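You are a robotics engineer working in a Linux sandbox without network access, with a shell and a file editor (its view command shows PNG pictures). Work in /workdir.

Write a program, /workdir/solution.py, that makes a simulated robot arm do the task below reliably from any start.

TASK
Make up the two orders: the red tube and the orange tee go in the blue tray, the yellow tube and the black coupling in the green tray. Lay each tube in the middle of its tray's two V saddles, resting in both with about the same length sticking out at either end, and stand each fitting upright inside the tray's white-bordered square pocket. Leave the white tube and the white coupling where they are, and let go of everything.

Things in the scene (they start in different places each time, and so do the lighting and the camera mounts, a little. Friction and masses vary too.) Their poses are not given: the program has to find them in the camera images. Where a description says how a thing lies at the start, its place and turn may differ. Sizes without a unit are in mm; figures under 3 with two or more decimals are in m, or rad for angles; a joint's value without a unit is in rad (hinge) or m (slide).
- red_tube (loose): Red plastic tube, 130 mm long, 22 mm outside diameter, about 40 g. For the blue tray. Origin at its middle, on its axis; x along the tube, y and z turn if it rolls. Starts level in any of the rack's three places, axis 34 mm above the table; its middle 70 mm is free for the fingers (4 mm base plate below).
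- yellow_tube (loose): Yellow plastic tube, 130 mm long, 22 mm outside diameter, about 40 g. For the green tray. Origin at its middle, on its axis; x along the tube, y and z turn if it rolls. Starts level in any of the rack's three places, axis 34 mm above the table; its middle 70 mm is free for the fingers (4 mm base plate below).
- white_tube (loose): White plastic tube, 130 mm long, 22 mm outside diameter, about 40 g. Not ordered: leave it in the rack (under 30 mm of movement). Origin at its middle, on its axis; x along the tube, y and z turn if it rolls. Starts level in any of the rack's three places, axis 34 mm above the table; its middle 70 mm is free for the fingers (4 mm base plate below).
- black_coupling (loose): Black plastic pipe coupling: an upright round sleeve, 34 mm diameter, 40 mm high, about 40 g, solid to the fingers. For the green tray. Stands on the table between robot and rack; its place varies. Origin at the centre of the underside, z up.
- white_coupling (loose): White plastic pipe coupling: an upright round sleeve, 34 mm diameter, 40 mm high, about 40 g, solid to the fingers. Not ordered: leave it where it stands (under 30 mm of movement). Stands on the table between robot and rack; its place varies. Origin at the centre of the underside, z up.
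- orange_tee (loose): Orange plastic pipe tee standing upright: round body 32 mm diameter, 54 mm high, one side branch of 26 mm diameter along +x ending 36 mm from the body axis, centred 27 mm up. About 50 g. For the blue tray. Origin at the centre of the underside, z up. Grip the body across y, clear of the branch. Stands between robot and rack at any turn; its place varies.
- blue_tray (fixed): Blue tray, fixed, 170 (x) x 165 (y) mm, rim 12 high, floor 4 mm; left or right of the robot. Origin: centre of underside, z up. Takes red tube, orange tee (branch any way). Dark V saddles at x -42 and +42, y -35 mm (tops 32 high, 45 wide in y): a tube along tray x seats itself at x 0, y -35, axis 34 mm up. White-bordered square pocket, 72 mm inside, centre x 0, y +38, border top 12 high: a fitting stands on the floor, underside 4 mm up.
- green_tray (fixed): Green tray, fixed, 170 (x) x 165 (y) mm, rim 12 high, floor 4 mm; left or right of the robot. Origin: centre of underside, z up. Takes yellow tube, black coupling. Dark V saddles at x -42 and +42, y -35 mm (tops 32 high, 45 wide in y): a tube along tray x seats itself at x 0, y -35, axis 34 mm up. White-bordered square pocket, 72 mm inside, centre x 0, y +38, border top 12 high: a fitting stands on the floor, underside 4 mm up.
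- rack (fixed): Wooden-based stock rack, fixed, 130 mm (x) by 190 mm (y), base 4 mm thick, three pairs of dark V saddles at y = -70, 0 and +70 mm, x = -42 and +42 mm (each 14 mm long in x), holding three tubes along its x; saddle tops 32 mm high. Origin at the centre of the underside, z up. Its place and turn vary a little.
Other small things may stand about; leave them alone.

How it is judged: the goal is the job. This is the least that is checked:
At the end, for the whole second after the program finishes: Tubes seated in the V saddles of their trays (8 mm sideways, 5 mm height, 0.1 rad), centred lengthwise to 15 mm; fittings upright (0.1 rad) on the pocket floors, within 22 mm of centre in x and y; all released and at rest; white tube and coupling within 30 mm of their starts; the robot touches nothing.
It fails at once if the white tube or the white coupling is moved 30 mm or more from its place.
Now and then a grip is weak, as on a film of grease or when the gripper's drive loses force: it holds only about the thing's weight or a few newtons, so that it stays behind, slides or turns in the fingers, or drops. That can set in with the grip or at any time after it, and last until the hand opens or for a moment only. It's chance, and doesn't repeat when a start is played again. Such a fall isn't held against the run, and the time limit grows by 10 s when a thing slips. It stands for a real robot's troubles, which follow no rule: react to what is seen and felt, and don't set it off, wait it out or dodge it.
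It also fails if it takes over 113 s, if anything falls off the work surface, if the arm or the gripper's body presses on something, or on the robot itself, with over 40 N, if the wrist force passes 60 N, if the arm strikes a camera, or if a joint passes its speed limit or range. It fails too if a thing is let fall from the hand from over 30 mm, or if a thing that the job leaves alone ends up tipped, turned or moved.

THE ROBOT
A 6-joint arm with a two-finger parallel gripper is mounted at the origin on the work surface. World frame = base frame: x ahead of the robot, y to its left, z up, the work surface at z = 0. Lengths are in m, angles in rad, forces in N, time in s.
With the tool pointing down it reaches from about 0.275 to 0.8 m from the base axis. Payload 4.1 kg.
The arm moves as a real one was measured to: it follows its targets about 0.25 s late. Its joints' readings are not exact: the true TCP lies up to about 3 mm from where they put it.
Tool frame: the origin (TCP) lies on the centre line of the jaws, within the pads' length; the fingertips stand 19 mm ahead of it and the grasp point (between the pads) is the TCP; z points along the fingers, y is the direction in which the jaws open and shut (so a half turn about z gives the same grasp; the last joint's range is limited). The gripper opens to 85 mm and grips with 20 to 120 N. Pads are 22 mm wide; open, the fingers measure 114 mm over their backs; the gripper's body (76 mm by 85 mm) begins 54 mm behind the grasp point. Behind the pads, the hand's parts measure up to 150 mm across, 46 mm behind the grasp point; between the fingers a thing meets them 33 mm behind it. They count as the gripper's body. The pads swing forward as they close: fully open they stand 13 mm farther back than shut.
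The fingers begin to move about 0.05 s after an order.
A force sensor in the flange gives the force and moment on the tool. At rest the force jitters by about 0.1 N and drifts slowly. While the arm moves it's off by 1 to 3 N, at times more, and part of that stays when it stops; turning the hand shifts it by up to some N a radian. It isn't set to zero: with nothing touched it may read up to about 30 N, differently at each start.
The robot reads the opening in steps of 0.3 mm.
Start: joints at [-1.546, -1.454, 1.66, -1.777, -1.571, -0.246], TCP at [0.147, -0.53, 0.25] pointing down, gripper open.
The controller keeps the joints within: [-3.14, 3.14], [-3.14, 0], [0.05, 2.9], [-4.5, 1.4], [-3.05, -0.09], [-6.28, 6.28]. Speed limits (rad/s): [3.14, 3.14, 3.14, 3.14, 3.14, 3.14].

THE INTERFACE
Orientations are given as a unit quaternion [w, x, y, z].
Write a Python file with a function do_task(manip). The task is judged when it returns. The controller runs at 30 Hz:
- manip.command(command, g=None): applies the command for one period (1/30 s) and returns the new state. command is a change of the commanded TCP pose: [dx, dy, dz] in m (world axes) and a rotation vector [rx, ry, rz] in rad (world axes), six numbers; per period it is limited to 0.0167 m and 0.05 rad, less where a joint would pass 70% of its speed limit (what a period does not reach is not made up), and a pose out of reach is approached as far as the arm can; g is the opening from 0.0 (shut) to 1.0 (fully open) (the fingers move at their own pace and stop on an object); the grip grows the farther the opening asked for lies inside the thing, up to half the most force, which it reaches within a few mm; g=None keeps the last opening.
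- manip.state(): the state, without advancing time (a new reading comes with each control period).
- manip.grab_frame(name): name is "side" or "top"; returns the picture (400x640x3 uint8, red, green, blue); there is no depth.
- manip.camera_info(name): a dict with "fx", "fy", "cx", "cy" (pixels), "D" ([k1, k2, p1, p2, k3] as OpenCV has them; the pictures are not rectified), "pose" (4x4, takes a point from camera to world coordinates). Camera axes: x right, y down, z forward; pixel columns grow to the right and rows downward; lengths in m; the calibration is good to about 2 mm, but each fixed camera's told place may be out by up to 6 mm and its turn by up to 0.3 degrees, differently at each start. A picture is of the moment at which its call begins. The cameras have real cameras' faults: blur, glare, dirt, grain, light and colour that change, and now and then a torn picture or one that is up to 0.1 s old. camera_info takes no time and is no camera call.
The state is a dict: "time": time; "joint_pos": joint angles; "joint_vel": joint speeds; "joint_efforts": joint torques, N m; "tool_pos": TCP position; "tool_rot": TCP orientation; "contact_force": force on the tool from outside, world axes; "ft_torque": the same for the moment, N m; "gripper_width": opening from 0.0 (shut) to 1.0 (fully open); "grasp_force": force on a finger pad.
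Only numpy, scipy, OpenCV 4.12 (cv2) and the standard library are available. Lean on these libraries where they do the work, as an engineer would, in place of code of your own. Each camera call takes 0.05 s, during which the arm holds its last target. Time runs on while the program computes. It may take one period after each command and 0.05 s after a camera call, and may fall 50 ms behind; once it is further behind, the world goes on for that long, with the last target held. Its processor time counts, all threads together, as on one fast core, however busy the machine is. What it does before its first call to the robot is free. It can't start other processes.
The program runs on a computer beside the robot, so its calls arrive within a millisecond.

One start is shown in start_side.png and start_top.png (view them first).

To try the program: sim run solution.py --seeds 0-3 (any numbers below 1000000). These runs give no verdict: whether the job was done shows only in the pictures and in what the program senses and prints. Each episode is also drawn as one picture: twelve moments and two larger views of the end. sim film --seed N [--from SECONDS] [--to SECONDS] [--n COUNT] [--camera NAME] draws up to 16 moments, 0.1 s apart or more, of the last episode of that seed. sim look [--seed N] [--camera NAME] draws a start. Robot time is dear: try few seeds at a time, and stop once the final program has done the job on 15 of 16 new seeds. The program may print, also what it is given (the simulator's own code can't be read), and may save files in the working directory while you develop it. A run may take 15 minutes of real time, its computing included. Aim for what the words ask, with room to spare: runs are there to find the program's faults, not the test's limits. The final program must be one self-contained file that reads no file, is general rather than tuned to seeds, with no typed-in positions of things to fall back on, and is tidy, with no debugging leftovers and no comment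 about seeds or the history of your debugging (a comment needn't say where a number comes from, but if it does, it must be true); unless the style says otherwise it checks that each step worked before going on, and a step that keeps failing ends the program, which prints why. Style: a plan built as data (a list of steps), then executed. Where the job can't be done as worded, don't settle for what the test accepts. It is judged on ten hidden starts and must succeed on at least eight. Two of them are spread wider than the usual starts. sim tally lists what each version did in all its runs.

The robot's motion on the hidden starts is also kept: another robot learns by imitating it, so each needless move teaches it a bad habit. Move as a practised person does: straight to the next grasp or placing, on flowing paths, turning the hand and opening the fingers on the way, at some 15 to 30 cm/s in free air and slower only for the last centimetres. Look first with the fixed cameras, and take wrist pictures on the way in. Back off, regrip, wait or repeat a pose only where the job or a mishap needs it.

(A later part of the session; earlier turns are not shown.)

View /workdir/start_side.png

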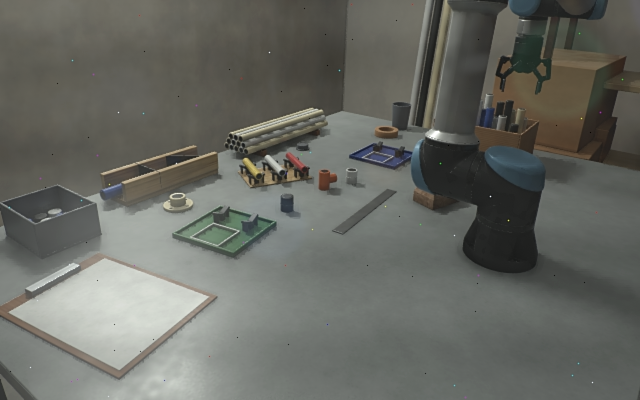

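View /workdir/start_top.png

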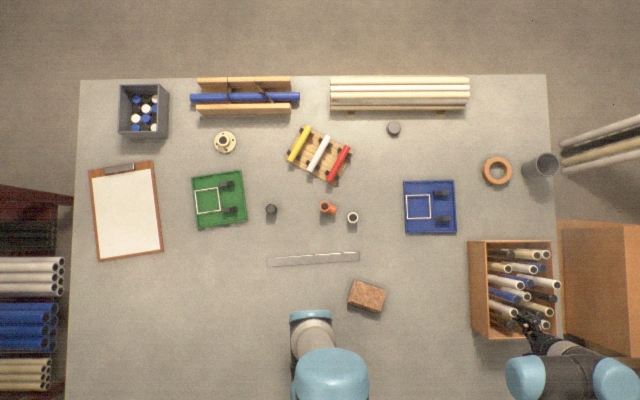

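```bash
cd /workdir; cat > exp_tail.py <<'E'

import pickle
def do_task(m):
    cams=[Camera(m.camera_info(n)) for n in('top','side')]
    vs=[View(c,[m.grab_frame(n) for _ in range(3)]) for c,n in zip(cams,('top','side'))]
    sc=survey(*vs); s=m.state(); print('t',s['time'])
    for t in sc.values(): print(t.name,t.pos.round(4),round(t.yaw,3))
    C={'p':s['tool_pos'].copy(),'r':Rotation.from_quat(s['tool_rot'],scalar_first=True)};log=[];pics=[]
    def cmd(p,r,g=None,tag=''):
        s=m.command(np.r_[p-C['p'],(r*C['r'].inv()).as_rotvec()],g);C['p']=p;C['r']=r
        log.append(dict(s,cmd=p,g=g,tag=tag));return s
    def mv(p,yaw,T,g=None,tag='',wait=12,guard=None):
        r=turn(yaw)*Rotation.from_rotvec(np.pi*X);p0,r0=C['p'],C['r'];rv=(r*r0.inv()).as_rotvec();n=int(T*30);f0=m.state()['contact_force']
        for i in range(1,n+1):
            u=i/n;u=u*u*(3-2*u) if not guard else u
            s=cmd(p0+(p-p0)*u,Rotation.from_rotvec(rv*u)*r0,g,tag)
            if guard and (s['contact_force']-f0)[2]>guard:break
        for i in range(wait):cmd(C['p'],C['r'],g,tag+'w')
    def snap(): pics.append([m.grab_frame(n) for n in('top','side')])
    for name,off in(('red_tube',0.0),('yellow_tube',0.007),('black_coupling',0)):
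        t=sc[name];tr=sc[ORDERS[name]];tube=t.kind=='tube'
        y=wrap(t.yaw,np.pi);p=t.to_world(off*Y)+(0 if tube else 0.008)*Z
        if name=='red_tube':mv(np.array([.4,-.25,.25]),y,1.6,.65,'out',0)
        mv(p+.08*Z,y,2,.65,'over');mv(p,y,.8,.65,'down')
        for i in range(25):cmd(C['p'],C['r'],0.0,'close')
        snap()
        mv(p+.08*Z,y,.8,None,'lift');snap()
        q=tr.to_world(SEAT+off*Y if tube else POCKET+.028*Z)
        mv(q+.08*Z,tr.yaw,2,None,'carry');mv(q+.012*Z,tr.yaw,.8,None,'pre');snap()
        mv(q-.003*Z,tr.yaw,1.0,None,'seat',guard=3)
        for i in range(15):cmd(C['p'],C['r'],0.6,'open')
        mv(q+.08*Z,tr.yaw,.8,None,'up');snap()
    pickle.dump((log,pics),open('exp.pkl','wb'))
E
cat vis.py exp_tail.py > exp.py; time sim run exp.py --seeds 0
python3 -c "import matplotlib" ; cat > pl.py <<'E'
import pickle,numpy as np,cv2
np.set_printoptions(precision=1,suppress=True,linewidth=200,floatmode='fixed')
log,pics=pickle.load(open('exp.pkl','rb'));f0=log[0]['contact_force'];t0=log[0]['ft_torque']
for i,s in enumerate(log):
    if s['tag'] in('close',) or (i%2==0 and s['tag'] in('seatw','open')) or (i<200 and s['tag'][:4]=='down' and i%2==0) or i%8==0: print('%.2f'%s['time'],s['tag'],'%.1f'%(s['cmd'][2]*1e3),(s['tool_pos']-s['cmd'])*1e3,s['contact_force']-f0,'w%.1f g%.1f'%(s['gripper_width']*85,s['grasp_force']))
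cv2.imwrite('z.png',np.vstack([np.hstack([np.vstack([p[0][100:320,130:510],p[1][70:290,100:480]]) for p in pics[i:i+4]]) for i in (0,4,8)])[...,::-1])
E
python3 pl.py
```

View /workdir/z.png

```text
seed 0: ran (41.96 s, 0.69 s of it while the program computed)
  peaks (forces smoothed over 0.04 s; joint_speed as a share of its limit): {'wrist_N': 56.14, 'joint_speed': 0.22}
  printed:
    t 0.9917
    blue_tray [0.6251 0.3131 0.    ] -0.205
    green_tray [ 0.5276 -0.3683  0.    ] 0.099
    rack [ 0.5825 -0.0617  0.    ] 0.05
    red_tube [ 0.5802 -0.1298  0.034 ] 0.041
    yellow_tube [0.5745 0.0101 0.034 ] 0.036
    white_tube [ 0.581  -0.0601  0.034 ] 0.036
    orange_tee [ 0.5294 -0.2244  0.027 ] 1.424
    white_coupling [0.4223 0.107  0.02  ] 0.0
    black_coupling [0.4929 0.1003 0.02  ] 0.0
seed 0 drawn, picture: /workdir/pics/film_25_0.png
1 run
1.02 out 250.3 [-0.3 -0.4  0.0] [0.0 0.0 0.0] w85.0 g0.0
1.29 out 250.3 [-19.2 -21.3  -0.1] [-2.4 -1.2  0.1] w55.4 g0.0
1.56 out 250.2 [-41.2 -46.5   0.1] [-3.7  0.4  0.4] w55.1 g0.0
1.82 out 250.1 [-52.3 -60.5   0.4] [-4.2 -0.0  0.5] w55.1 g0.0
2.09 out 250.1 [-51.5 -60.6   0.3] [-6.3 -0.7 -0.3] w55.1 g0.0
2.36 out 250.0 [-39.0 -46.4   0.1] [-8.9 -1.8 -0.5] w55.1 g0.0
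2.62 over 249.9 [-15.0 -18.0   0.2] [-8.5 -4.1 -0.3] w55.1 g0.0
2.89 over 241.7 [-11.1  -8.6   6.9] [-9.4 -5.2  0.6] w55.1 g0.0
3.16 over 223.4 [-20.6 -14.2  15.5] [-10.0  -4.8  -0.4] w55.1 g0.0
3.42 over 198.8 [-28.2 -19.4  21.6] [-10.2  -5.0   0.7] w55.1 g0.0
3.69 over 171.8 [-31.5 -21.9  24.2] [-9.8 -5.4  0.2] w55.1 g0.0
3.96 over 146.3 [-30.2 -21.1  23.4] [-9.8 -3.9 -0.1] w55.1 g0.0
4.22 over 126.0 [-24.4 -17.1  18.9] [-8.8 -5.8  0.6] w55.1 g0.0
4.49 over 115.0 [-14.1  -9.8  10.9] [-9.0 -4.0 -0.3] w55.1 g0.0
4.76 overw 114.0 [-2.9 -2.0  2.2] [-9.2 -5.0 -0.5] w55.1 g0.0
5.03 down 113.6 [-0.4 -0.2  0.7] [-9.8 -4.5 -0.3] w55.1 g0.0
5.09 down 110.6 [-0.2 -0.1  3.6] [-9.6 -4.6 -0.1] w55.1 g0.0
5.16 down 105.0 [-0.1 -0.1  8.7] [-10.4  -5.1  -0.1] w55.1 g0.0
5.22 down 97.6 [ 0.0 -0.1 14.7] [-9.0 -5.0  0.9] w55.1 g0.0
5.29 down 88.7 [ 0.1 -0.1 20.6] [-9.0 -4.8  0.5] w55.1 g0.0
5.36 down 79.0 [ 0.1 -0.1 25.7] [-9.4 -4.4  1.4] w55.1 g0.0
5.42 down 69.0 [ 0.2 -0.1 29.5] [-9.7 -4.7  0.3] w55.1 g0.0
5.49 down 59.3 [ 0.3 -0.1 31.7] [-9.4 -5.3  1.2] w55.1 g0.0
5.56 down 50.4 [ 0.3 -0.1 32.2] [-9.4 -4.4  1.3] w55.1 g0.0
5.62 down 43.0 [ 0.3 -0.2 30.8] [-9.6 -4.1 -0.1] w55.1 g0.0
5.69 down 37.4 [ 0.3 -0.2 27.5] [-9.1 -4.6  1.0] w55.1 g0.0
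5.76 down 34.4 [ 0.3 -0.1 22.3] [-9.5 -4.9 -0.2] w55.1 g0.0
5.83 downw 34.0 [ 0.2 -0.1 15.5] [-9.0 -5.2 -0.1] w55.1 g0.0
5.89 downw 34.0 [ 0.1 -0.1  9.9] [-9.2 -5.6  0.2] w55.1 g0.0
5.96 downw 34.0 [ 0.1 -0.1  6.2] [-9.0 -4.6  0.1] w55.1 g0.0
6.03 downw 34.0 [ 0.0 -0.0  3.7] [-9.6 -3.8  0.2] w55.1 g0.0
6.09 downw 34.0 [-0.0 -0.0  2.2] [-9.1 -4.0 -0.6] w55.1 g0.0
6.16 downw 34.0 [-0.0  0.0  1.3] [-9.4 -4.1 -0.0] w55.1 g0.0
6.22 close 34.0 [-0.0  0.0  0.8] [-9.3 -5.0 -0.2] w55.1 g0.0
6.26 close 34.0 [-0.0 -0.0  0.6] [-9.3 -4.7 -0.2] w53.8 g0.0
6.29 close 34.0 [-0.0  0.0  0.4] [-9.2 -4.8 -0.2] w49.4 g0.0
6.33 close 34.0 [0.0 0.0 0.3] [-9.2 -4.6  0.1] w44.6 g0.0
6.36 close 34.0 [0.0 0.0 0.3] [-9.0 -4.4 -0.1] w39.5 g0.0
6.39 close 34.0 [-0.0  0.0  0.2] [-9.0 -4.6  0.1] w34.7 g0.0
6.42 close 34.0 [0.0 0.0 0.2] [-9.2 -4.5 -0.2] w29.6 g0.0
6.46 close 34.0 [0.0 0.0 0.1] [-9.1 -4.5 -0.0] w24.5 g0.0
6.49 close 34.0 [ 0.2 -0.6  0.4] [-13.7  -7.6   9.8] w20.4 g58.2
6.53 close 34.0 [ 0.3 -0.6  0.6] [-10.5  -8.4   5.1] w20.1 g58.4
6.56 close 34.0 [ 0.3 -0.6  0.6] [-10.3  -8.4   5.3] w20.1 g58.4
6.59 close 34.0 [ 0.3 -0.6  0.6] [-10.3  -8.0   5.5] w20.1 g58.4
6.62 close 34.0 [ 0.3 -0.6  0.6] [-10.6  -8.1   5.8] w20.1 g58.4
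6.66 close 34.0 [ 0.3 -0.6  0.6] [-10.4  -7.9   5.9] w20.1 g58.4
6.69 close 34.0 [ 0.3 -0.6  0.6] [-10.5  -8.0   5.8] w20.1 g58.4
6.72 close 34.0 [ 0.3 -0.6  0.6] [-10.2  -8.1   5.9] w20.1 g58.4
6.76 close 34.0 [ 0.3 -0.6  0.5] [-10.5  -8.0   6.0] w20.1 g58.4
6.79 close 34.0 [ 0.3 -0.6  0.6] [-10.4  -7.9   5.8] w20.1 g58.4
6.83 close 34.0 [ 0.3 -0.6  0.5] [-10.4  -7.9   6.0] w20.1 g58.4
6.86 close 34.0 [ 0.3 -0.6  0.6] [-10.8  -8.0   5.8] w20.1 g58.4
6.89 close 34.0 [ 0.3 -0.6  0.5] [-10.4  -8.2   6.2] w20.1 g58.4
6.92 close 34.0 [ 0.3 -0.6  0.5] [-10.5  -7.8   5.7] w20.1 g58.4
6.96 close 34.0 [ 0.3 -0.6  0.5] [-10.6  -7.9   5.8] w20.1 g58.4
6.99 close 34.0 [ 0.3 -0.6  0.6] [-10.3  -7.9   6.0] w20.1 g58.4
7.03 close 34.0 [ 0.3 -0.6  0.6] [-10.4  -7.9   5.8] w20.1 g58.4
7.26 lift 39.9 [ 0.2 -0.5 -5.3] [-8.9 -8.4  2.0] w20.1 g58.5
7.53 lift 74.0 [ -0.1   0.0 -27.9] [-8.9 -4.1 -1.1] w20.1 g58.6
7.79 lift 108.1 [  0.3  -0.1 -29.7] [-9.3 -3.9 -0.4] w20.1 g58.6
8.06 liftw 114.0 [ 0.3 -0.1 -7.9] [-9.0 -4.2 -0.7] w20.1 g58.6
8.32 liftw 114.0 [ 0.0 -0.0 -1.1] [-9.6 -5.4  0.1] w20.1 g58.6
8.69 carry 114.0 [ -1.6 -17.1  -0.1] [-9.7 -5.3 -0.6] w20.1 g58.6
8.96 carry 114.0 [ -3.8 -43.6  -0.1] [-9.8 -6.4 -0.6] w20.1 g58.6
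9.22 carry 114.0 [ -5.0 -62.8  -0.1] [-10.1  -5.1  -1.4] w20.1 g58.6
9.49 carry 114.0 [ -5.3 -71.9  -0.0] [-10.6  -3.8   0.3] w20.1 g58.6
9.76 carry 114.0 [ -4.9 -70.6   0.0] [-8.0 -3.6 -0.2] w20.1 g58.6
10.03 carry 114.0 [ -4.0 -58.7   0.1] [-8.9 -0.8 -2.6] w20.1 g58.6
10.29 carry 114.0 [ -2.5 -36.1   0.1] [-8.5 -2.8 -0.1] w20.1 g58.6
10.56 carryw 114.0 [-0.6 -8.4 -0.0] [-8.0 -2.5 -0.2] w20.1 g58.6
10.82 carryw 114.0 [-0.1 -1.1 -0.1] [-8.6 -3.4 -0.2] w20.1 g58.6
11.09 pre 96.4 [ 0.1 -0.1 15.0] [-8.5 -3.5 -0.2] w20.1 g58.6
11.36 pre 63.6 [ 0.2  0.0 27.4] [-8.7 -3.5 -0.0] w20.1 g58.6
11.62 pre 46.0 [ 0.1  0.0 16.0] [-8.9 -3.3 -0.0] w20.1 g58.6
11.89 prew 46.0 [-0.0 -0.0  2.3] [-7.5 -3.5 -0.9] w20.1 g58.6
12.26 seat 44.0 [-0.0 -0.0  2.0] [-8.3 -2.4 -0.4] w20.1 g58.6
12.53 seat 40.0 [-0.0 -0.0  3.3] [-8.2 -2.4 -0.4] w20.1 g58.6
12.79 seat 36.0 [-0.0 -0.0  3.5] [-8.1 -2.2 -0.5] w20.1 g58.6
13.06 seat 32.0 [-0.0 -0.0  3.5] [-7.9 -2.9 -0.1] w20.1 g58.6
13.19 seatw 31.0 [0.1 0.1 3.2] [-17.8  -4.8  18.1] w20.1 g60.4
13.26 seatw 31.0 [0.2 0.2 3.0] [-22.6  -6.6  25.8] w20.1 g61.2
13.32 seatw 31.0 [0.3 0.2 2.8] [-25.6  -7.7  30.5] w20.1 g61.7
13.39 seatw 31.0 [0.3 0.2 2.8] [-27.8  -8.3  34.3] w20.1 g62.0
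13.46 seatw 31.0 [0.3 0.2 2.8] [-29.7  -8.6  36.1] w20.1 g62.2
13.53 seatw 31.0 [0.3 0.2 2.7] [-30.4  -9.0  37.6] w20.1 g62.3
13.59 open 31.0 [0.4 0.3 2.7] [-9.8 -5.0  7.6] w21.7 g4.8
13.66 open 31.0 [0.2 0.1 0.9] [-8.6 -3.4 -0.5] w30.9 g0.0
13.72 open 31.0 [0.0 0.0 0.2] [-8.6 -2.9 -0.1] w40.8 g0.0
13.79 open 31.0 [0.0 0.0 0.1] [-8.2 -2.9  0.1] w50.0 g0.0
13.86 open 31.0 [0.0 0.0 0.0] [-8.2 -2.9  0.1] w51.0 g0.0
13.93 open 31.0 [0.0 0.0 0.0] [-8.0 -2.9  0.4] w51.0 g0.0
13.99 open 31.0 [0.0 0.0 0.0] [-8.1 -2.8  0.3] w51.0 g0.0
14.12 up 34.6 [-0.0 -0.0 -3.5] [-8.2 -2.6  0.1] w51.0 g0.0
14.39 up 67.3 [ -0.1  -0.0 -26.8] [-8.2 -3.5 -0.7] w51.0 g0.0
14.66 up 104.7 [  0.3   0.1 -32.2] [-9.0 -2.9 -0.4] w51.0 g0.0
14.93 upw 114.0 [  0.3   0.1 -10.4] [-8.3 -3.4 -0.4] w51.0 g0.0
15.19 upw 114.0 [ 0.1  0.0 -1.4] [-8.2 -2.7  0.4] w51.0 g0.0
15.56 over 114.0 [ 1.5  8.8 -0.1] [-8.3 -3.5 -0.2] w55.1 g0.0
15.82 over 114.0 [ 4.4 26.0 -0.0] [-8.5 -2.4  0.1] w55.1 g0.0
16.09 over 114.0 [ 6.8 38.8  0.1] [-8.0 -2.1  0.2] w55.1 g0.0
16.36 over 114.0 [ 8.2 45.3  0.1] [-7.7 -4.1 -0.7] w55.1 g0.0
16.62 over 114.0 [ 8.3 45.1  0.1] [-9.1 -3.0 -0.8] w55.1 g0.0
16.89 over 114.0 [ 7.1 38.3  0.1] [-7.6 -4.4  0.2] w55.1 g0.0
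17.16 over 114.0 [ 4.6 24.9  0.0] [-9.6 -3.6  0.7] w55.1 g0.0
17.43 overw 114.0 [1.3 6.7 0.0] [-9.9 -4.6 -0.5] w55.1 g0.0
17.69 overw 114.0 [ 0.2  0.9 -0.0] [-9.9 -4.1 -0.4] w55.1 g0.0
17.96 down 97.6 [ 0.1  0.1 14.6] [-9.6 -3.9  1.3] w55.1 g0.0
18.23 down 59.3 [ 0.3 -0.0 31.7] [-9.9 -5.9  0.4] w55.1 g0.0
18.49 down 34.4 [ 0.3 -0.1 22.3] [-9.5 -4.3  0.0] w55.1 g0.0
18.76 downw 34.0 [ 0.0 -0.0  3.7] [-9.4 -4.3  0.3] w55.1 g0.0
18.96 close 34.0 [-0.0  0.0  0.8] [-8.7 -5.0  0.2] w55.1 g0.0
18.99 close 34.0 [-0.0 -0.0  0.6] [-9.0 -5.2 -0.2] w53.8 g0.0
19.02 close 34.0 [ 0.0 -0.0  0.5] [-8.9 -5.1 -0.1] w49.4 g0.0
19.06 close 34.0 [-0.0 -0.0  0.3] [-8.9 -5.1  0.2] w44.6 g0.0
19.09 close 34.0 [ 0.0 -0.0  0.3] [-8.8 -5.2 -0.1] w39.5 g0.0
19.12 close 34.0 [ 0.1 -0.5  0.3] [ -9.7 -13.8   6.1] w34.7 g3.1
19.16 close 34.0 [ 0.4 -1.1  0.7] [ -9.0 -15.8   7.1] w29.6 g5.1
19.19 close 34.0 [ 0.6 -1.5  0.9] [ -9.2 -18.0   9.2] w24.8 g7.6
19.23 close 34.0 [ 0.9 -1.9  1.2] [-12.2  -6.2  25.2] w20.4 g58.9
19.26 close 34.0 [ 1.1 -1.4  1.5] [-10.0 -13.6  16.6] w20.1 g58.0
19.29 close 34.0 [ 1.2 -1.3  1.5] [ -9.6 -13.9  16.1] w20.1 g57.9
19.32 close 34.0 [ 1.2 -1.3  1.6] [ -9.5 -13.7  16.0] w20.1 g58.0
19.36 close 34.0 [ 1.2 -1.3  1.6] [ -9.8 -14.0  15.8] w20.1 g58.0
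19.39 close 34.0 [ 1.2 -1.3  1.6] [ -9.6 -13.8  16.4] w20.1 g58.0
19.43 close 34.0 [ 1.2 -1.3  1.5] [ -9.6 -13.9  16.3] w20.1 g58.0
19.46 close 34.0 [ 1.2 -1.3  1.6] [ -9.7 -13.9  16.5] w20.1 g58.0
19.49 close 34.0 [ 1.2 -1.3  1.5] [ -9.5 -14.2  16.4] w20.1 g58.0
19.52 close 34.0 [ 1.2 -1.3  1.5] [ -9.5 -14.2  16.4] w20.1 g58.0
19.56 close 34.0 [ 1.2 -1.3  1.5] [ -9.5 -14.0  16.6] w20.1 g58.0
19.59 close 34.0 [ 1.2 -1.3  1.5] [ -9.7 -13.9  16.4] w20.1 g58.0
19.62 close 34.0 [ 1.2 -1.3  1.5] [ -9.6 -13.9  16.3] w20.1 g58.0
19.66 close 34.0 [ 1.2 -1.3  1.5] [ -9.8 -13.7  16.5] w20.1 g58.0
19.69 close 34.0 [ 1.2 -1.3  1.5] [ -9.5 -14.0  16.5] w20.1 g58.0
19.73 close 34.0 [ 1.2 -1.3  1.5] [ -9.7 -13.9  16.5] w20.1 g58.0
19.76 close 34.0 [ 1.2 -1.3  1.5] [ -9.6 -13.9  16.2] w20.1 g58.0
19.93 lift 35.6 [ 1.2 -1.3 -0.0] [ -9.5 -14.0  16.4] w20.1 g58.0
20.19 lift 64.1 [ -0.1  -0.0 -23.3] [-9.3 -4.6 -0.4] w20.1 g58.6
20.46 lift 101.5 [  0.3  -0.1 -31.9] [-9.8 -4.2 -0.7] w20.1 g58.6
20.73 liftw 114.0 [  0.4  -0.1 -12.7] [-9.7 -4.3 -0.7] w20.1 g58.6
20.99 liftw 114.0 [ 0.1 -0.0 -1.7] [-9.5 -4.7 -0.1] w20.1 g58.6
21.36 carry 114.0 [ 1.1 10.7 -0.1] [-9.4 -3.9  0.7] w20.1 g58.6
21.62 carry 114.0 [ 4.1 37.9 -0.0] [-8.7 -3.7 -0.5] w20.1 g58.6
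21.89 carry 114.0 [ 7.0 59.4 -0.0] [-9.0 -5.1 -0.6] w20.1 g58.6
22.16 carry 114.0 [ 8.8 71.1  0.0] [-10.7  -3.7  -1.6] w20.1 g58.6
22.43 carry 114.0 [ 9.3 72.4  0.0] [-9.2 -3.9 -0.0] w20.1 g58.6
22.69 carry 114.0 [ 8.2 63.0  0.1] [-9.7 -5.1  1.1] w20.1 g58.6
22.96 carry 114.0 [ 5.6 42.9  0.1] [-10.8  -4.7  -1.2] w20.1 g58.6
23.23 carryw 114.0 [ 1.8 13.5  0.0] [-10.6  -4.7   0.1] w20.1 g58.6
23.49 carryw 114.0 [ 0.2  1.8 -0.1] [-9.4 -4.0  0.1] w20.1 g58.6
23.76 pre 103.4 [0.1 0.2 9.8] [-9.5 -4.7  0.3] w20.1 g58.6
24.02 pre 71.6 [ 0.1 -0.1 26.2] [-9.7 -3.9 -0.3] w20.1 g58.6
24.29 pre 47.3 [ 0.1 -0.1 21.4] [-9.4 -5.4 -0.3] w20.1 g58.6
24.56 prew 46.0 [-0.0  0.0  4.0] [-9.6 -4.3  0.3] w20.1 g58.6
24.93 seat 45.0 [-0.0  0.0  1.2] [-10.1  -4.6  -0.0] w20.1 g58.6
25.19 seat 41.0 [-0.0  0.0  3.2] [-9.6 -4.9 -0.5] w20.1 g58.6
25.46 seat 37.0 [-0.0  0.0  3.5] [-9.8 -4.7 -0.3] w20.1 g58.6
25.73 seat 33.0 [ 0.0 -0.0  3.6] [-11.1  -5.1   3.4] w20.1 g58.7
25.79 seatw 33.0 [ 0.1 -0.4  3.2] [-12.8  -4.7  12.1] w20.1 g59.6
25.86 seatw 33.0 [ 0.3 -0.7  2.8] [-14.2  -4.7  16.6] w20.1 g60.0
25.93 seatw 33.0 [ 0.3 -0.9  2.6] [-15.2  -4.2  21.1] w20.1 g60.5
25.99 seatw 33.0 [ 0.4 -1.1  2.5] [-15.0  -5.4  22.0] w20.1 g60.6
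26.06 seatw 33.0 [ 0.4 -1.2  2.4] [-14.9  -6.1  22.7] w20.1 g60.7
26.12 seatw 33.0 [ 0.5 -1.3  2.4] [-15.5  -4.9  24.3] w20.1 g60.8
26.19 open 33.0 [ 0.5 -1.3  2.3] [ -8.6 -12.4   6.9] w21.7 g4.3
26.26 open 33.0 [ 0.1 -0.3  0.7] [-9.6 -4.9 -0.4] w30.9 g0.1
26.32 open 33.0 [-0.0 -0.0  0.2] [-9.9 -5.1 -0.1] w40.8 g0.0
26.39 open 33.0 [-0.0 -0.0  0.1] [-9.7 -5.0  0.2] w50.0 g0.0
26.46 open 33.0 [0.0 0.0 0.0] [-9.9 -5.0  0.1] w51.0 g0.0
26.52 open 33.0 [-0.0  0.0  0.0] [-9.9 -5.0  0.0] w51.0 g0.0
26.59 open 33.0 [-0.0  0.0 -0.0] [-10.0  -5.4  -0.0] w51.0 g0.0
26.79 up 42.1 [-0.0  0.0 -8.7] [-10.0  -5.3  -0.5] w51.0 g0.0
27.06 up 78.6 [ -0.0  -0.0 -30.0] [-9.2 -5.2 -0.6] w51.0 g0.0
27.32 up 110.5 [  0.2  -0.3 -28.0] [-8.7 -3.7 -0.4] w51.0 g0.0
27.59 upw 114.0 [ 0.2 -0.2 -6.2] [-9.8 -4.0  0.6] w51.0 g0.0
27.96 over 114.0 [ 0.0 -0.4 -0.3] [-10.1  -5.0  -0.3] w51.0 g0.0
28.23 over 113.6 [  1.9 -24.9   0.2] [-10.0  -5.7   0.1] w55.1 g0.0
28.49 over 112.8 [  4.7 -56.5   0.7] [-9.6 -6.3 -0.8] w55.1 g0.0
28.76 over 111.7 [  7.2 -77.9   1.3] [-10.0  -5.2   0.3] w55.1 g0.0
29.02 over 110.6 [  8.8 -86.9   1.5] [-8.2 -2.8  1.7] w55.1 g0.0
29.29 over 109.4 [  8.9 -83.3   1.3] [-10.8  -5.4   1.1] w55.1 g0.0
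29.56 over 108.5 [  7.3 -67.4   0.9] [-9.1 -3.8 -1.2] w55.1 g0.0
29.82 over 108.0 [  4.2 -38.9   0.5] [-8.6 -2.2  0.7] w55.1 g0.0
30.09 overw 108.0 [ 0.9 -7.9  0.1] [-9.4 -4.1  0.3] w55.1 g0.0
30.36 down 107.6 [ 0.1 -1.0  0.4] [-8.9 -4.6 -0.5] w55.1 g0.0
30.62 down 82.7 [ 0.1 -0.1 20.5] [-10.2  -4.9  -0.0] w55.1 g0.0
30.89 down 44.4 [ 0.4 -0.0 32.2] [-9.8 -4.1  0.8] w55.1 g0.0
31.16 downw 28.0 [ 0.3 -0.0 15.5] [-9.7 -3.5 -0.5] w55.1 g0.0
31.43 downw 28.0 [0.0 0.0 2.2] [-9.4 -4.7 -0.1] w55.1 g0.0
31.56 close 28.0 [-0.0 -0.0  0.8] [-9.5 -4.2  0.5] w55.1 g0.0
31.59 close 28.0 [-0.0 -0.0  0.6] [-9.5 -4.1  0.3] w53.8 g0.0
31.62 close 28.0 [0.0 0.0 0.4] [-9.7 -4.1  0.6] w49.4 g0.0
31.66 close 28.0 [-0.0 -0.0  0.3] [-9.4 -4.1  0.3] w44.6 g0.0
31.69 close 28.0 [-0.0  0.0  0.3] [-9.3 -3.9  0.2] w39.5 g0.0
31.73 close 28.0 [ 0.0 -0.0  0.2] [-9.7 -4.9  1.2] w34.7 g0.8
31.76 close 28.0 [ 0.2 -0.0  0.4] [-13.1  -4.1  10.3] w32.5 g58.7
31.79 close 28.0 [ 0.2 -0.0  0.4] [-12.5  -4.2   8.2] w32.5 g58.8
31.82 close 28.0 [ 0.2 -0.0  0.4] [-12.2  -4.1   8.5] w32.5 g58.8
31.86 close 28.0 [ 0.2 -0.0  0.4] [-12.6  -4.4   8.9] w32.5 g58.8
31.89 close 28.0 [ 0.2 -0.0  0.4] [-12.7  -4.2   9.0] w32.5 g58.8
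31.93 close 28.0 [ 0.2 -0.0  0.4] [-13.0  -4.2   8.8] w32.5 g58.8
31.96 close 28.0 [ 0.2 -0.0  0.4] [-12.9  -4.4   9.2] w32.5 g58.8
31.99 close 28.0 [ 0.2 -0.0  0.4] [-12.8  -4.5   9.4] w32.5 g58.8
32.02 close 28.0 [0.2 0.0 0.4] [-13.1  -4.3   9.5] w32.5 g58.8
32.06 close 28.0 [ 0.2 -0.0  0.4] [-13.2  -4.3   9.7] w32.5 g58.9
32.09 close 28.0 [0.2 0.0 0.4] [-13.0  -4.4   9.4] w32.5 g58.9
32.12 close 28.0 [ 0.2 -0.0  0.4] [-13.1  -4.2   9.9] w32.5 g58.9
32.16 close 28.0 [0.2 0.0 0.4] [-13.1  -4.2   9.9] w32.5 g58.9
32.19 close 28.0 [ 0.2 -0.0  0.4] [-13.3  -4.3   9.8] w32.5 g58.9
32.23 close 28.0 [ 0.2 -0.0  0.4] [-13.3  -4.3   9.8] w32.5 g58.9
32.26 close 28.0 [ 0.2 -0.0  0.4] [-13.1  -4.3   9.8] w32.5 g58.9
32.29 close 28.0 [ 0.2 -0.0  0.4] [-13.1  -4.4   9.7] w32.5 g58.9
32.33 close 28.0 [ 0.2 -0.0  0.4] [-13.2  -4.3   9.8] w32.5 g58.9
32.36 close 28.0 [ 0.2 -0.0  0.4] [-12.9  -4.4   9.8] w32.5 g58.9
32.59 lift 33.9 [ 0.1  0.0 -5.5] [-9.9 -4.6  2.5] w32.5 g59.2
32.86 lift 68.0 [ -0.0  -0.0 -27.9] [-9.5 -4.6 -1.5] w32.2 g59.4
33.12 lift 102.1 [  0.4  -0.0 -29.7] [-9.0 -3.1 -1.2] w32.2 g59.4
33.39 liftw 108.0 [ 0.4 -0.0 -8.0] [-10.3  -3.7   0.8] w32.2 g59.4
33.66 liftw 108.0 [ 0.1 -0.0 -1.0] [-9.0 -4.3 -0.7] w32.2 g59.4
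34.02 carry 108.2 [-1.3 18.0 -0.2] [-9.7 -4.1  0.4] w32.2 g59.4
34.29 carry 108.7 [-3.0 46.0 -0.5] [-9.5 -3.5 -0.3] w32.2 g59.4
34.56 carry 109.4 [-3.8 66.2 -0.6] [-11.1  -2.5   0.3] w32.2 g59.4
34.83 carry 110.2 [-3.7 75.9 -0.7] [-9.4 -2.5 -0.1] w32.2 g59.4
35.09 carry 111.0 [-3.3 74.5 -0.5] [-7.6 -5.5 -0.6] w32.2 g59.4
35.36 carry 111.6 [-2.7 61.8 -0.3] [-9.8 -5.3  1.0] w32.2 g59.4
35.62 carry 111.9 [-1.7 37.9 -0.2] [-8.9 -5.1  0.7] w32.2 g59.4
35.89 carryw 112.0 [-0.4  8.9 -0.1] [-9.4 -5.3  0.3] w32.2 g59.4
36.16 carryw 112.0 [-0.1  1.1 -0.1] [-9.4 -4.6 -0.2] w32.2 g59.4
36.42 pre 94.4 [ 0.1  0.1 15.0] [-10.4  -4.5  -0.1] w32.2 g59.4
36.69 pre 61.6 [ 0.2 -0.1 27.3] [-9.3 -4.4 -0.8] w32.2 g59.4
36.96 pre 44.0 [ 0.1 -0.1 16.1] [-9.3 -4.8 -0.1] w32.2 g59.4
37.23 prew 44.0 [-0.0  0.0  2.4] [-9.5 -5.8  0.2] w32.2 g59.4
37.59 seat 42.0 [-0.0  0.0  2.0] [-9.1 -5.5  0.1] w32.2 g59.4
37.86 seat 38.0 [-0.0  0.0  3.4] [-9.9 -5.1  0.2] w32.2 g59.4
38.12 seat 34.0 [-0.0  0.0  3.5] [-9.6 -5.9  0.1] w32.2 g59.4
38.39 seat 30.0 [-0.0  0.0  3.6] [-9.4 -5.1  0.4] w32.2 g59.4
38.52 seatw 29.0 [ 0.1 -0.0  3.0] [-17.9   2.7  20.9] w32.2 g60.8
38.59 seatw 29.0 [ 0.1 -0.1  2.9] [-23.6   6.8  32.6] w32.2 g62.1
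38.66 seatw 29.0 [ 0.2 -0.1  2.8] [-27.6  10.1  39.7] w32.2 g63.0
38.73 seatw 29.0 [ 0.2 -0.1  2.7] [-29.4  11.8  44.1] w32.2 g63.5
38.79 seatw 29.0 [ 0.2 -0.1  2.7] [-30.9  12.4  46.7] w32.5 g63.8
38.86 seatw 29.0 [ 0.2 -0.1  2.7] [-31.9  13.2  48.2] w32.5 g64.0
38.92 open 29.0 [ 0.4 -0.2  2.6] [-10.0  -3.1   6.4] w33.8 g3.2
38.99 open 29.0 [ 0.2 -0.1  0.9] [-9.9 -4.1  0.3] w43.0 g0.0
39.06 open 29.0 [ 0.0 -0.0  0.2] [-9.8 -4.6  0.5] w50.6 g0.0
39.12 open 29.0 [0.0 0.0 0.1] [-10.1  -4.1   0.5] w51.0 g0.0
39.19 open 29.0 [0.0 0.0 0.0] [-9.8 -4.1  0.4] w51.0 g0.0
39.26 open 29.0 [0.0 0.0 0.0] [-9.8 -4.1  0.4] w51.0 g0.0
39.33 open 29.0 [0.0 0.0 0.0] [-10.0  -4.2   0.4] w51.0 g0.0
39.46 up 32.6 [-0.0  0.0 -3.5] [-9.8 -4.0  0.6] w51.0 g0.0
39.73 up 65.3 [ -0.1   0.0 -26.7] [-9.0 -5.1 -0.2] w51.0 g0.0
39.99 up 102.7 [  0.2  -0.2 -32.2] [-8.9 -4.0 -0.4] w51.0 g0.0
40.26 upw 112.0 [  0.3  -0.3 -10.4] [-9.8 -4.4  1.1] w51.0 g0.0
40.52 upw 112.0 [ 0.1 -0.1 -1.4] [-9.5 -4.8  0.3] w51.0 g0.0

real	0m42.283s
user	0m0.022s
sys	0m0.007s
Traceback (most recent call last):
  File "<string>", line 1, in <module>
    import matplotlib
ModuleNotFoundError: No module named 'matplotlib'
```

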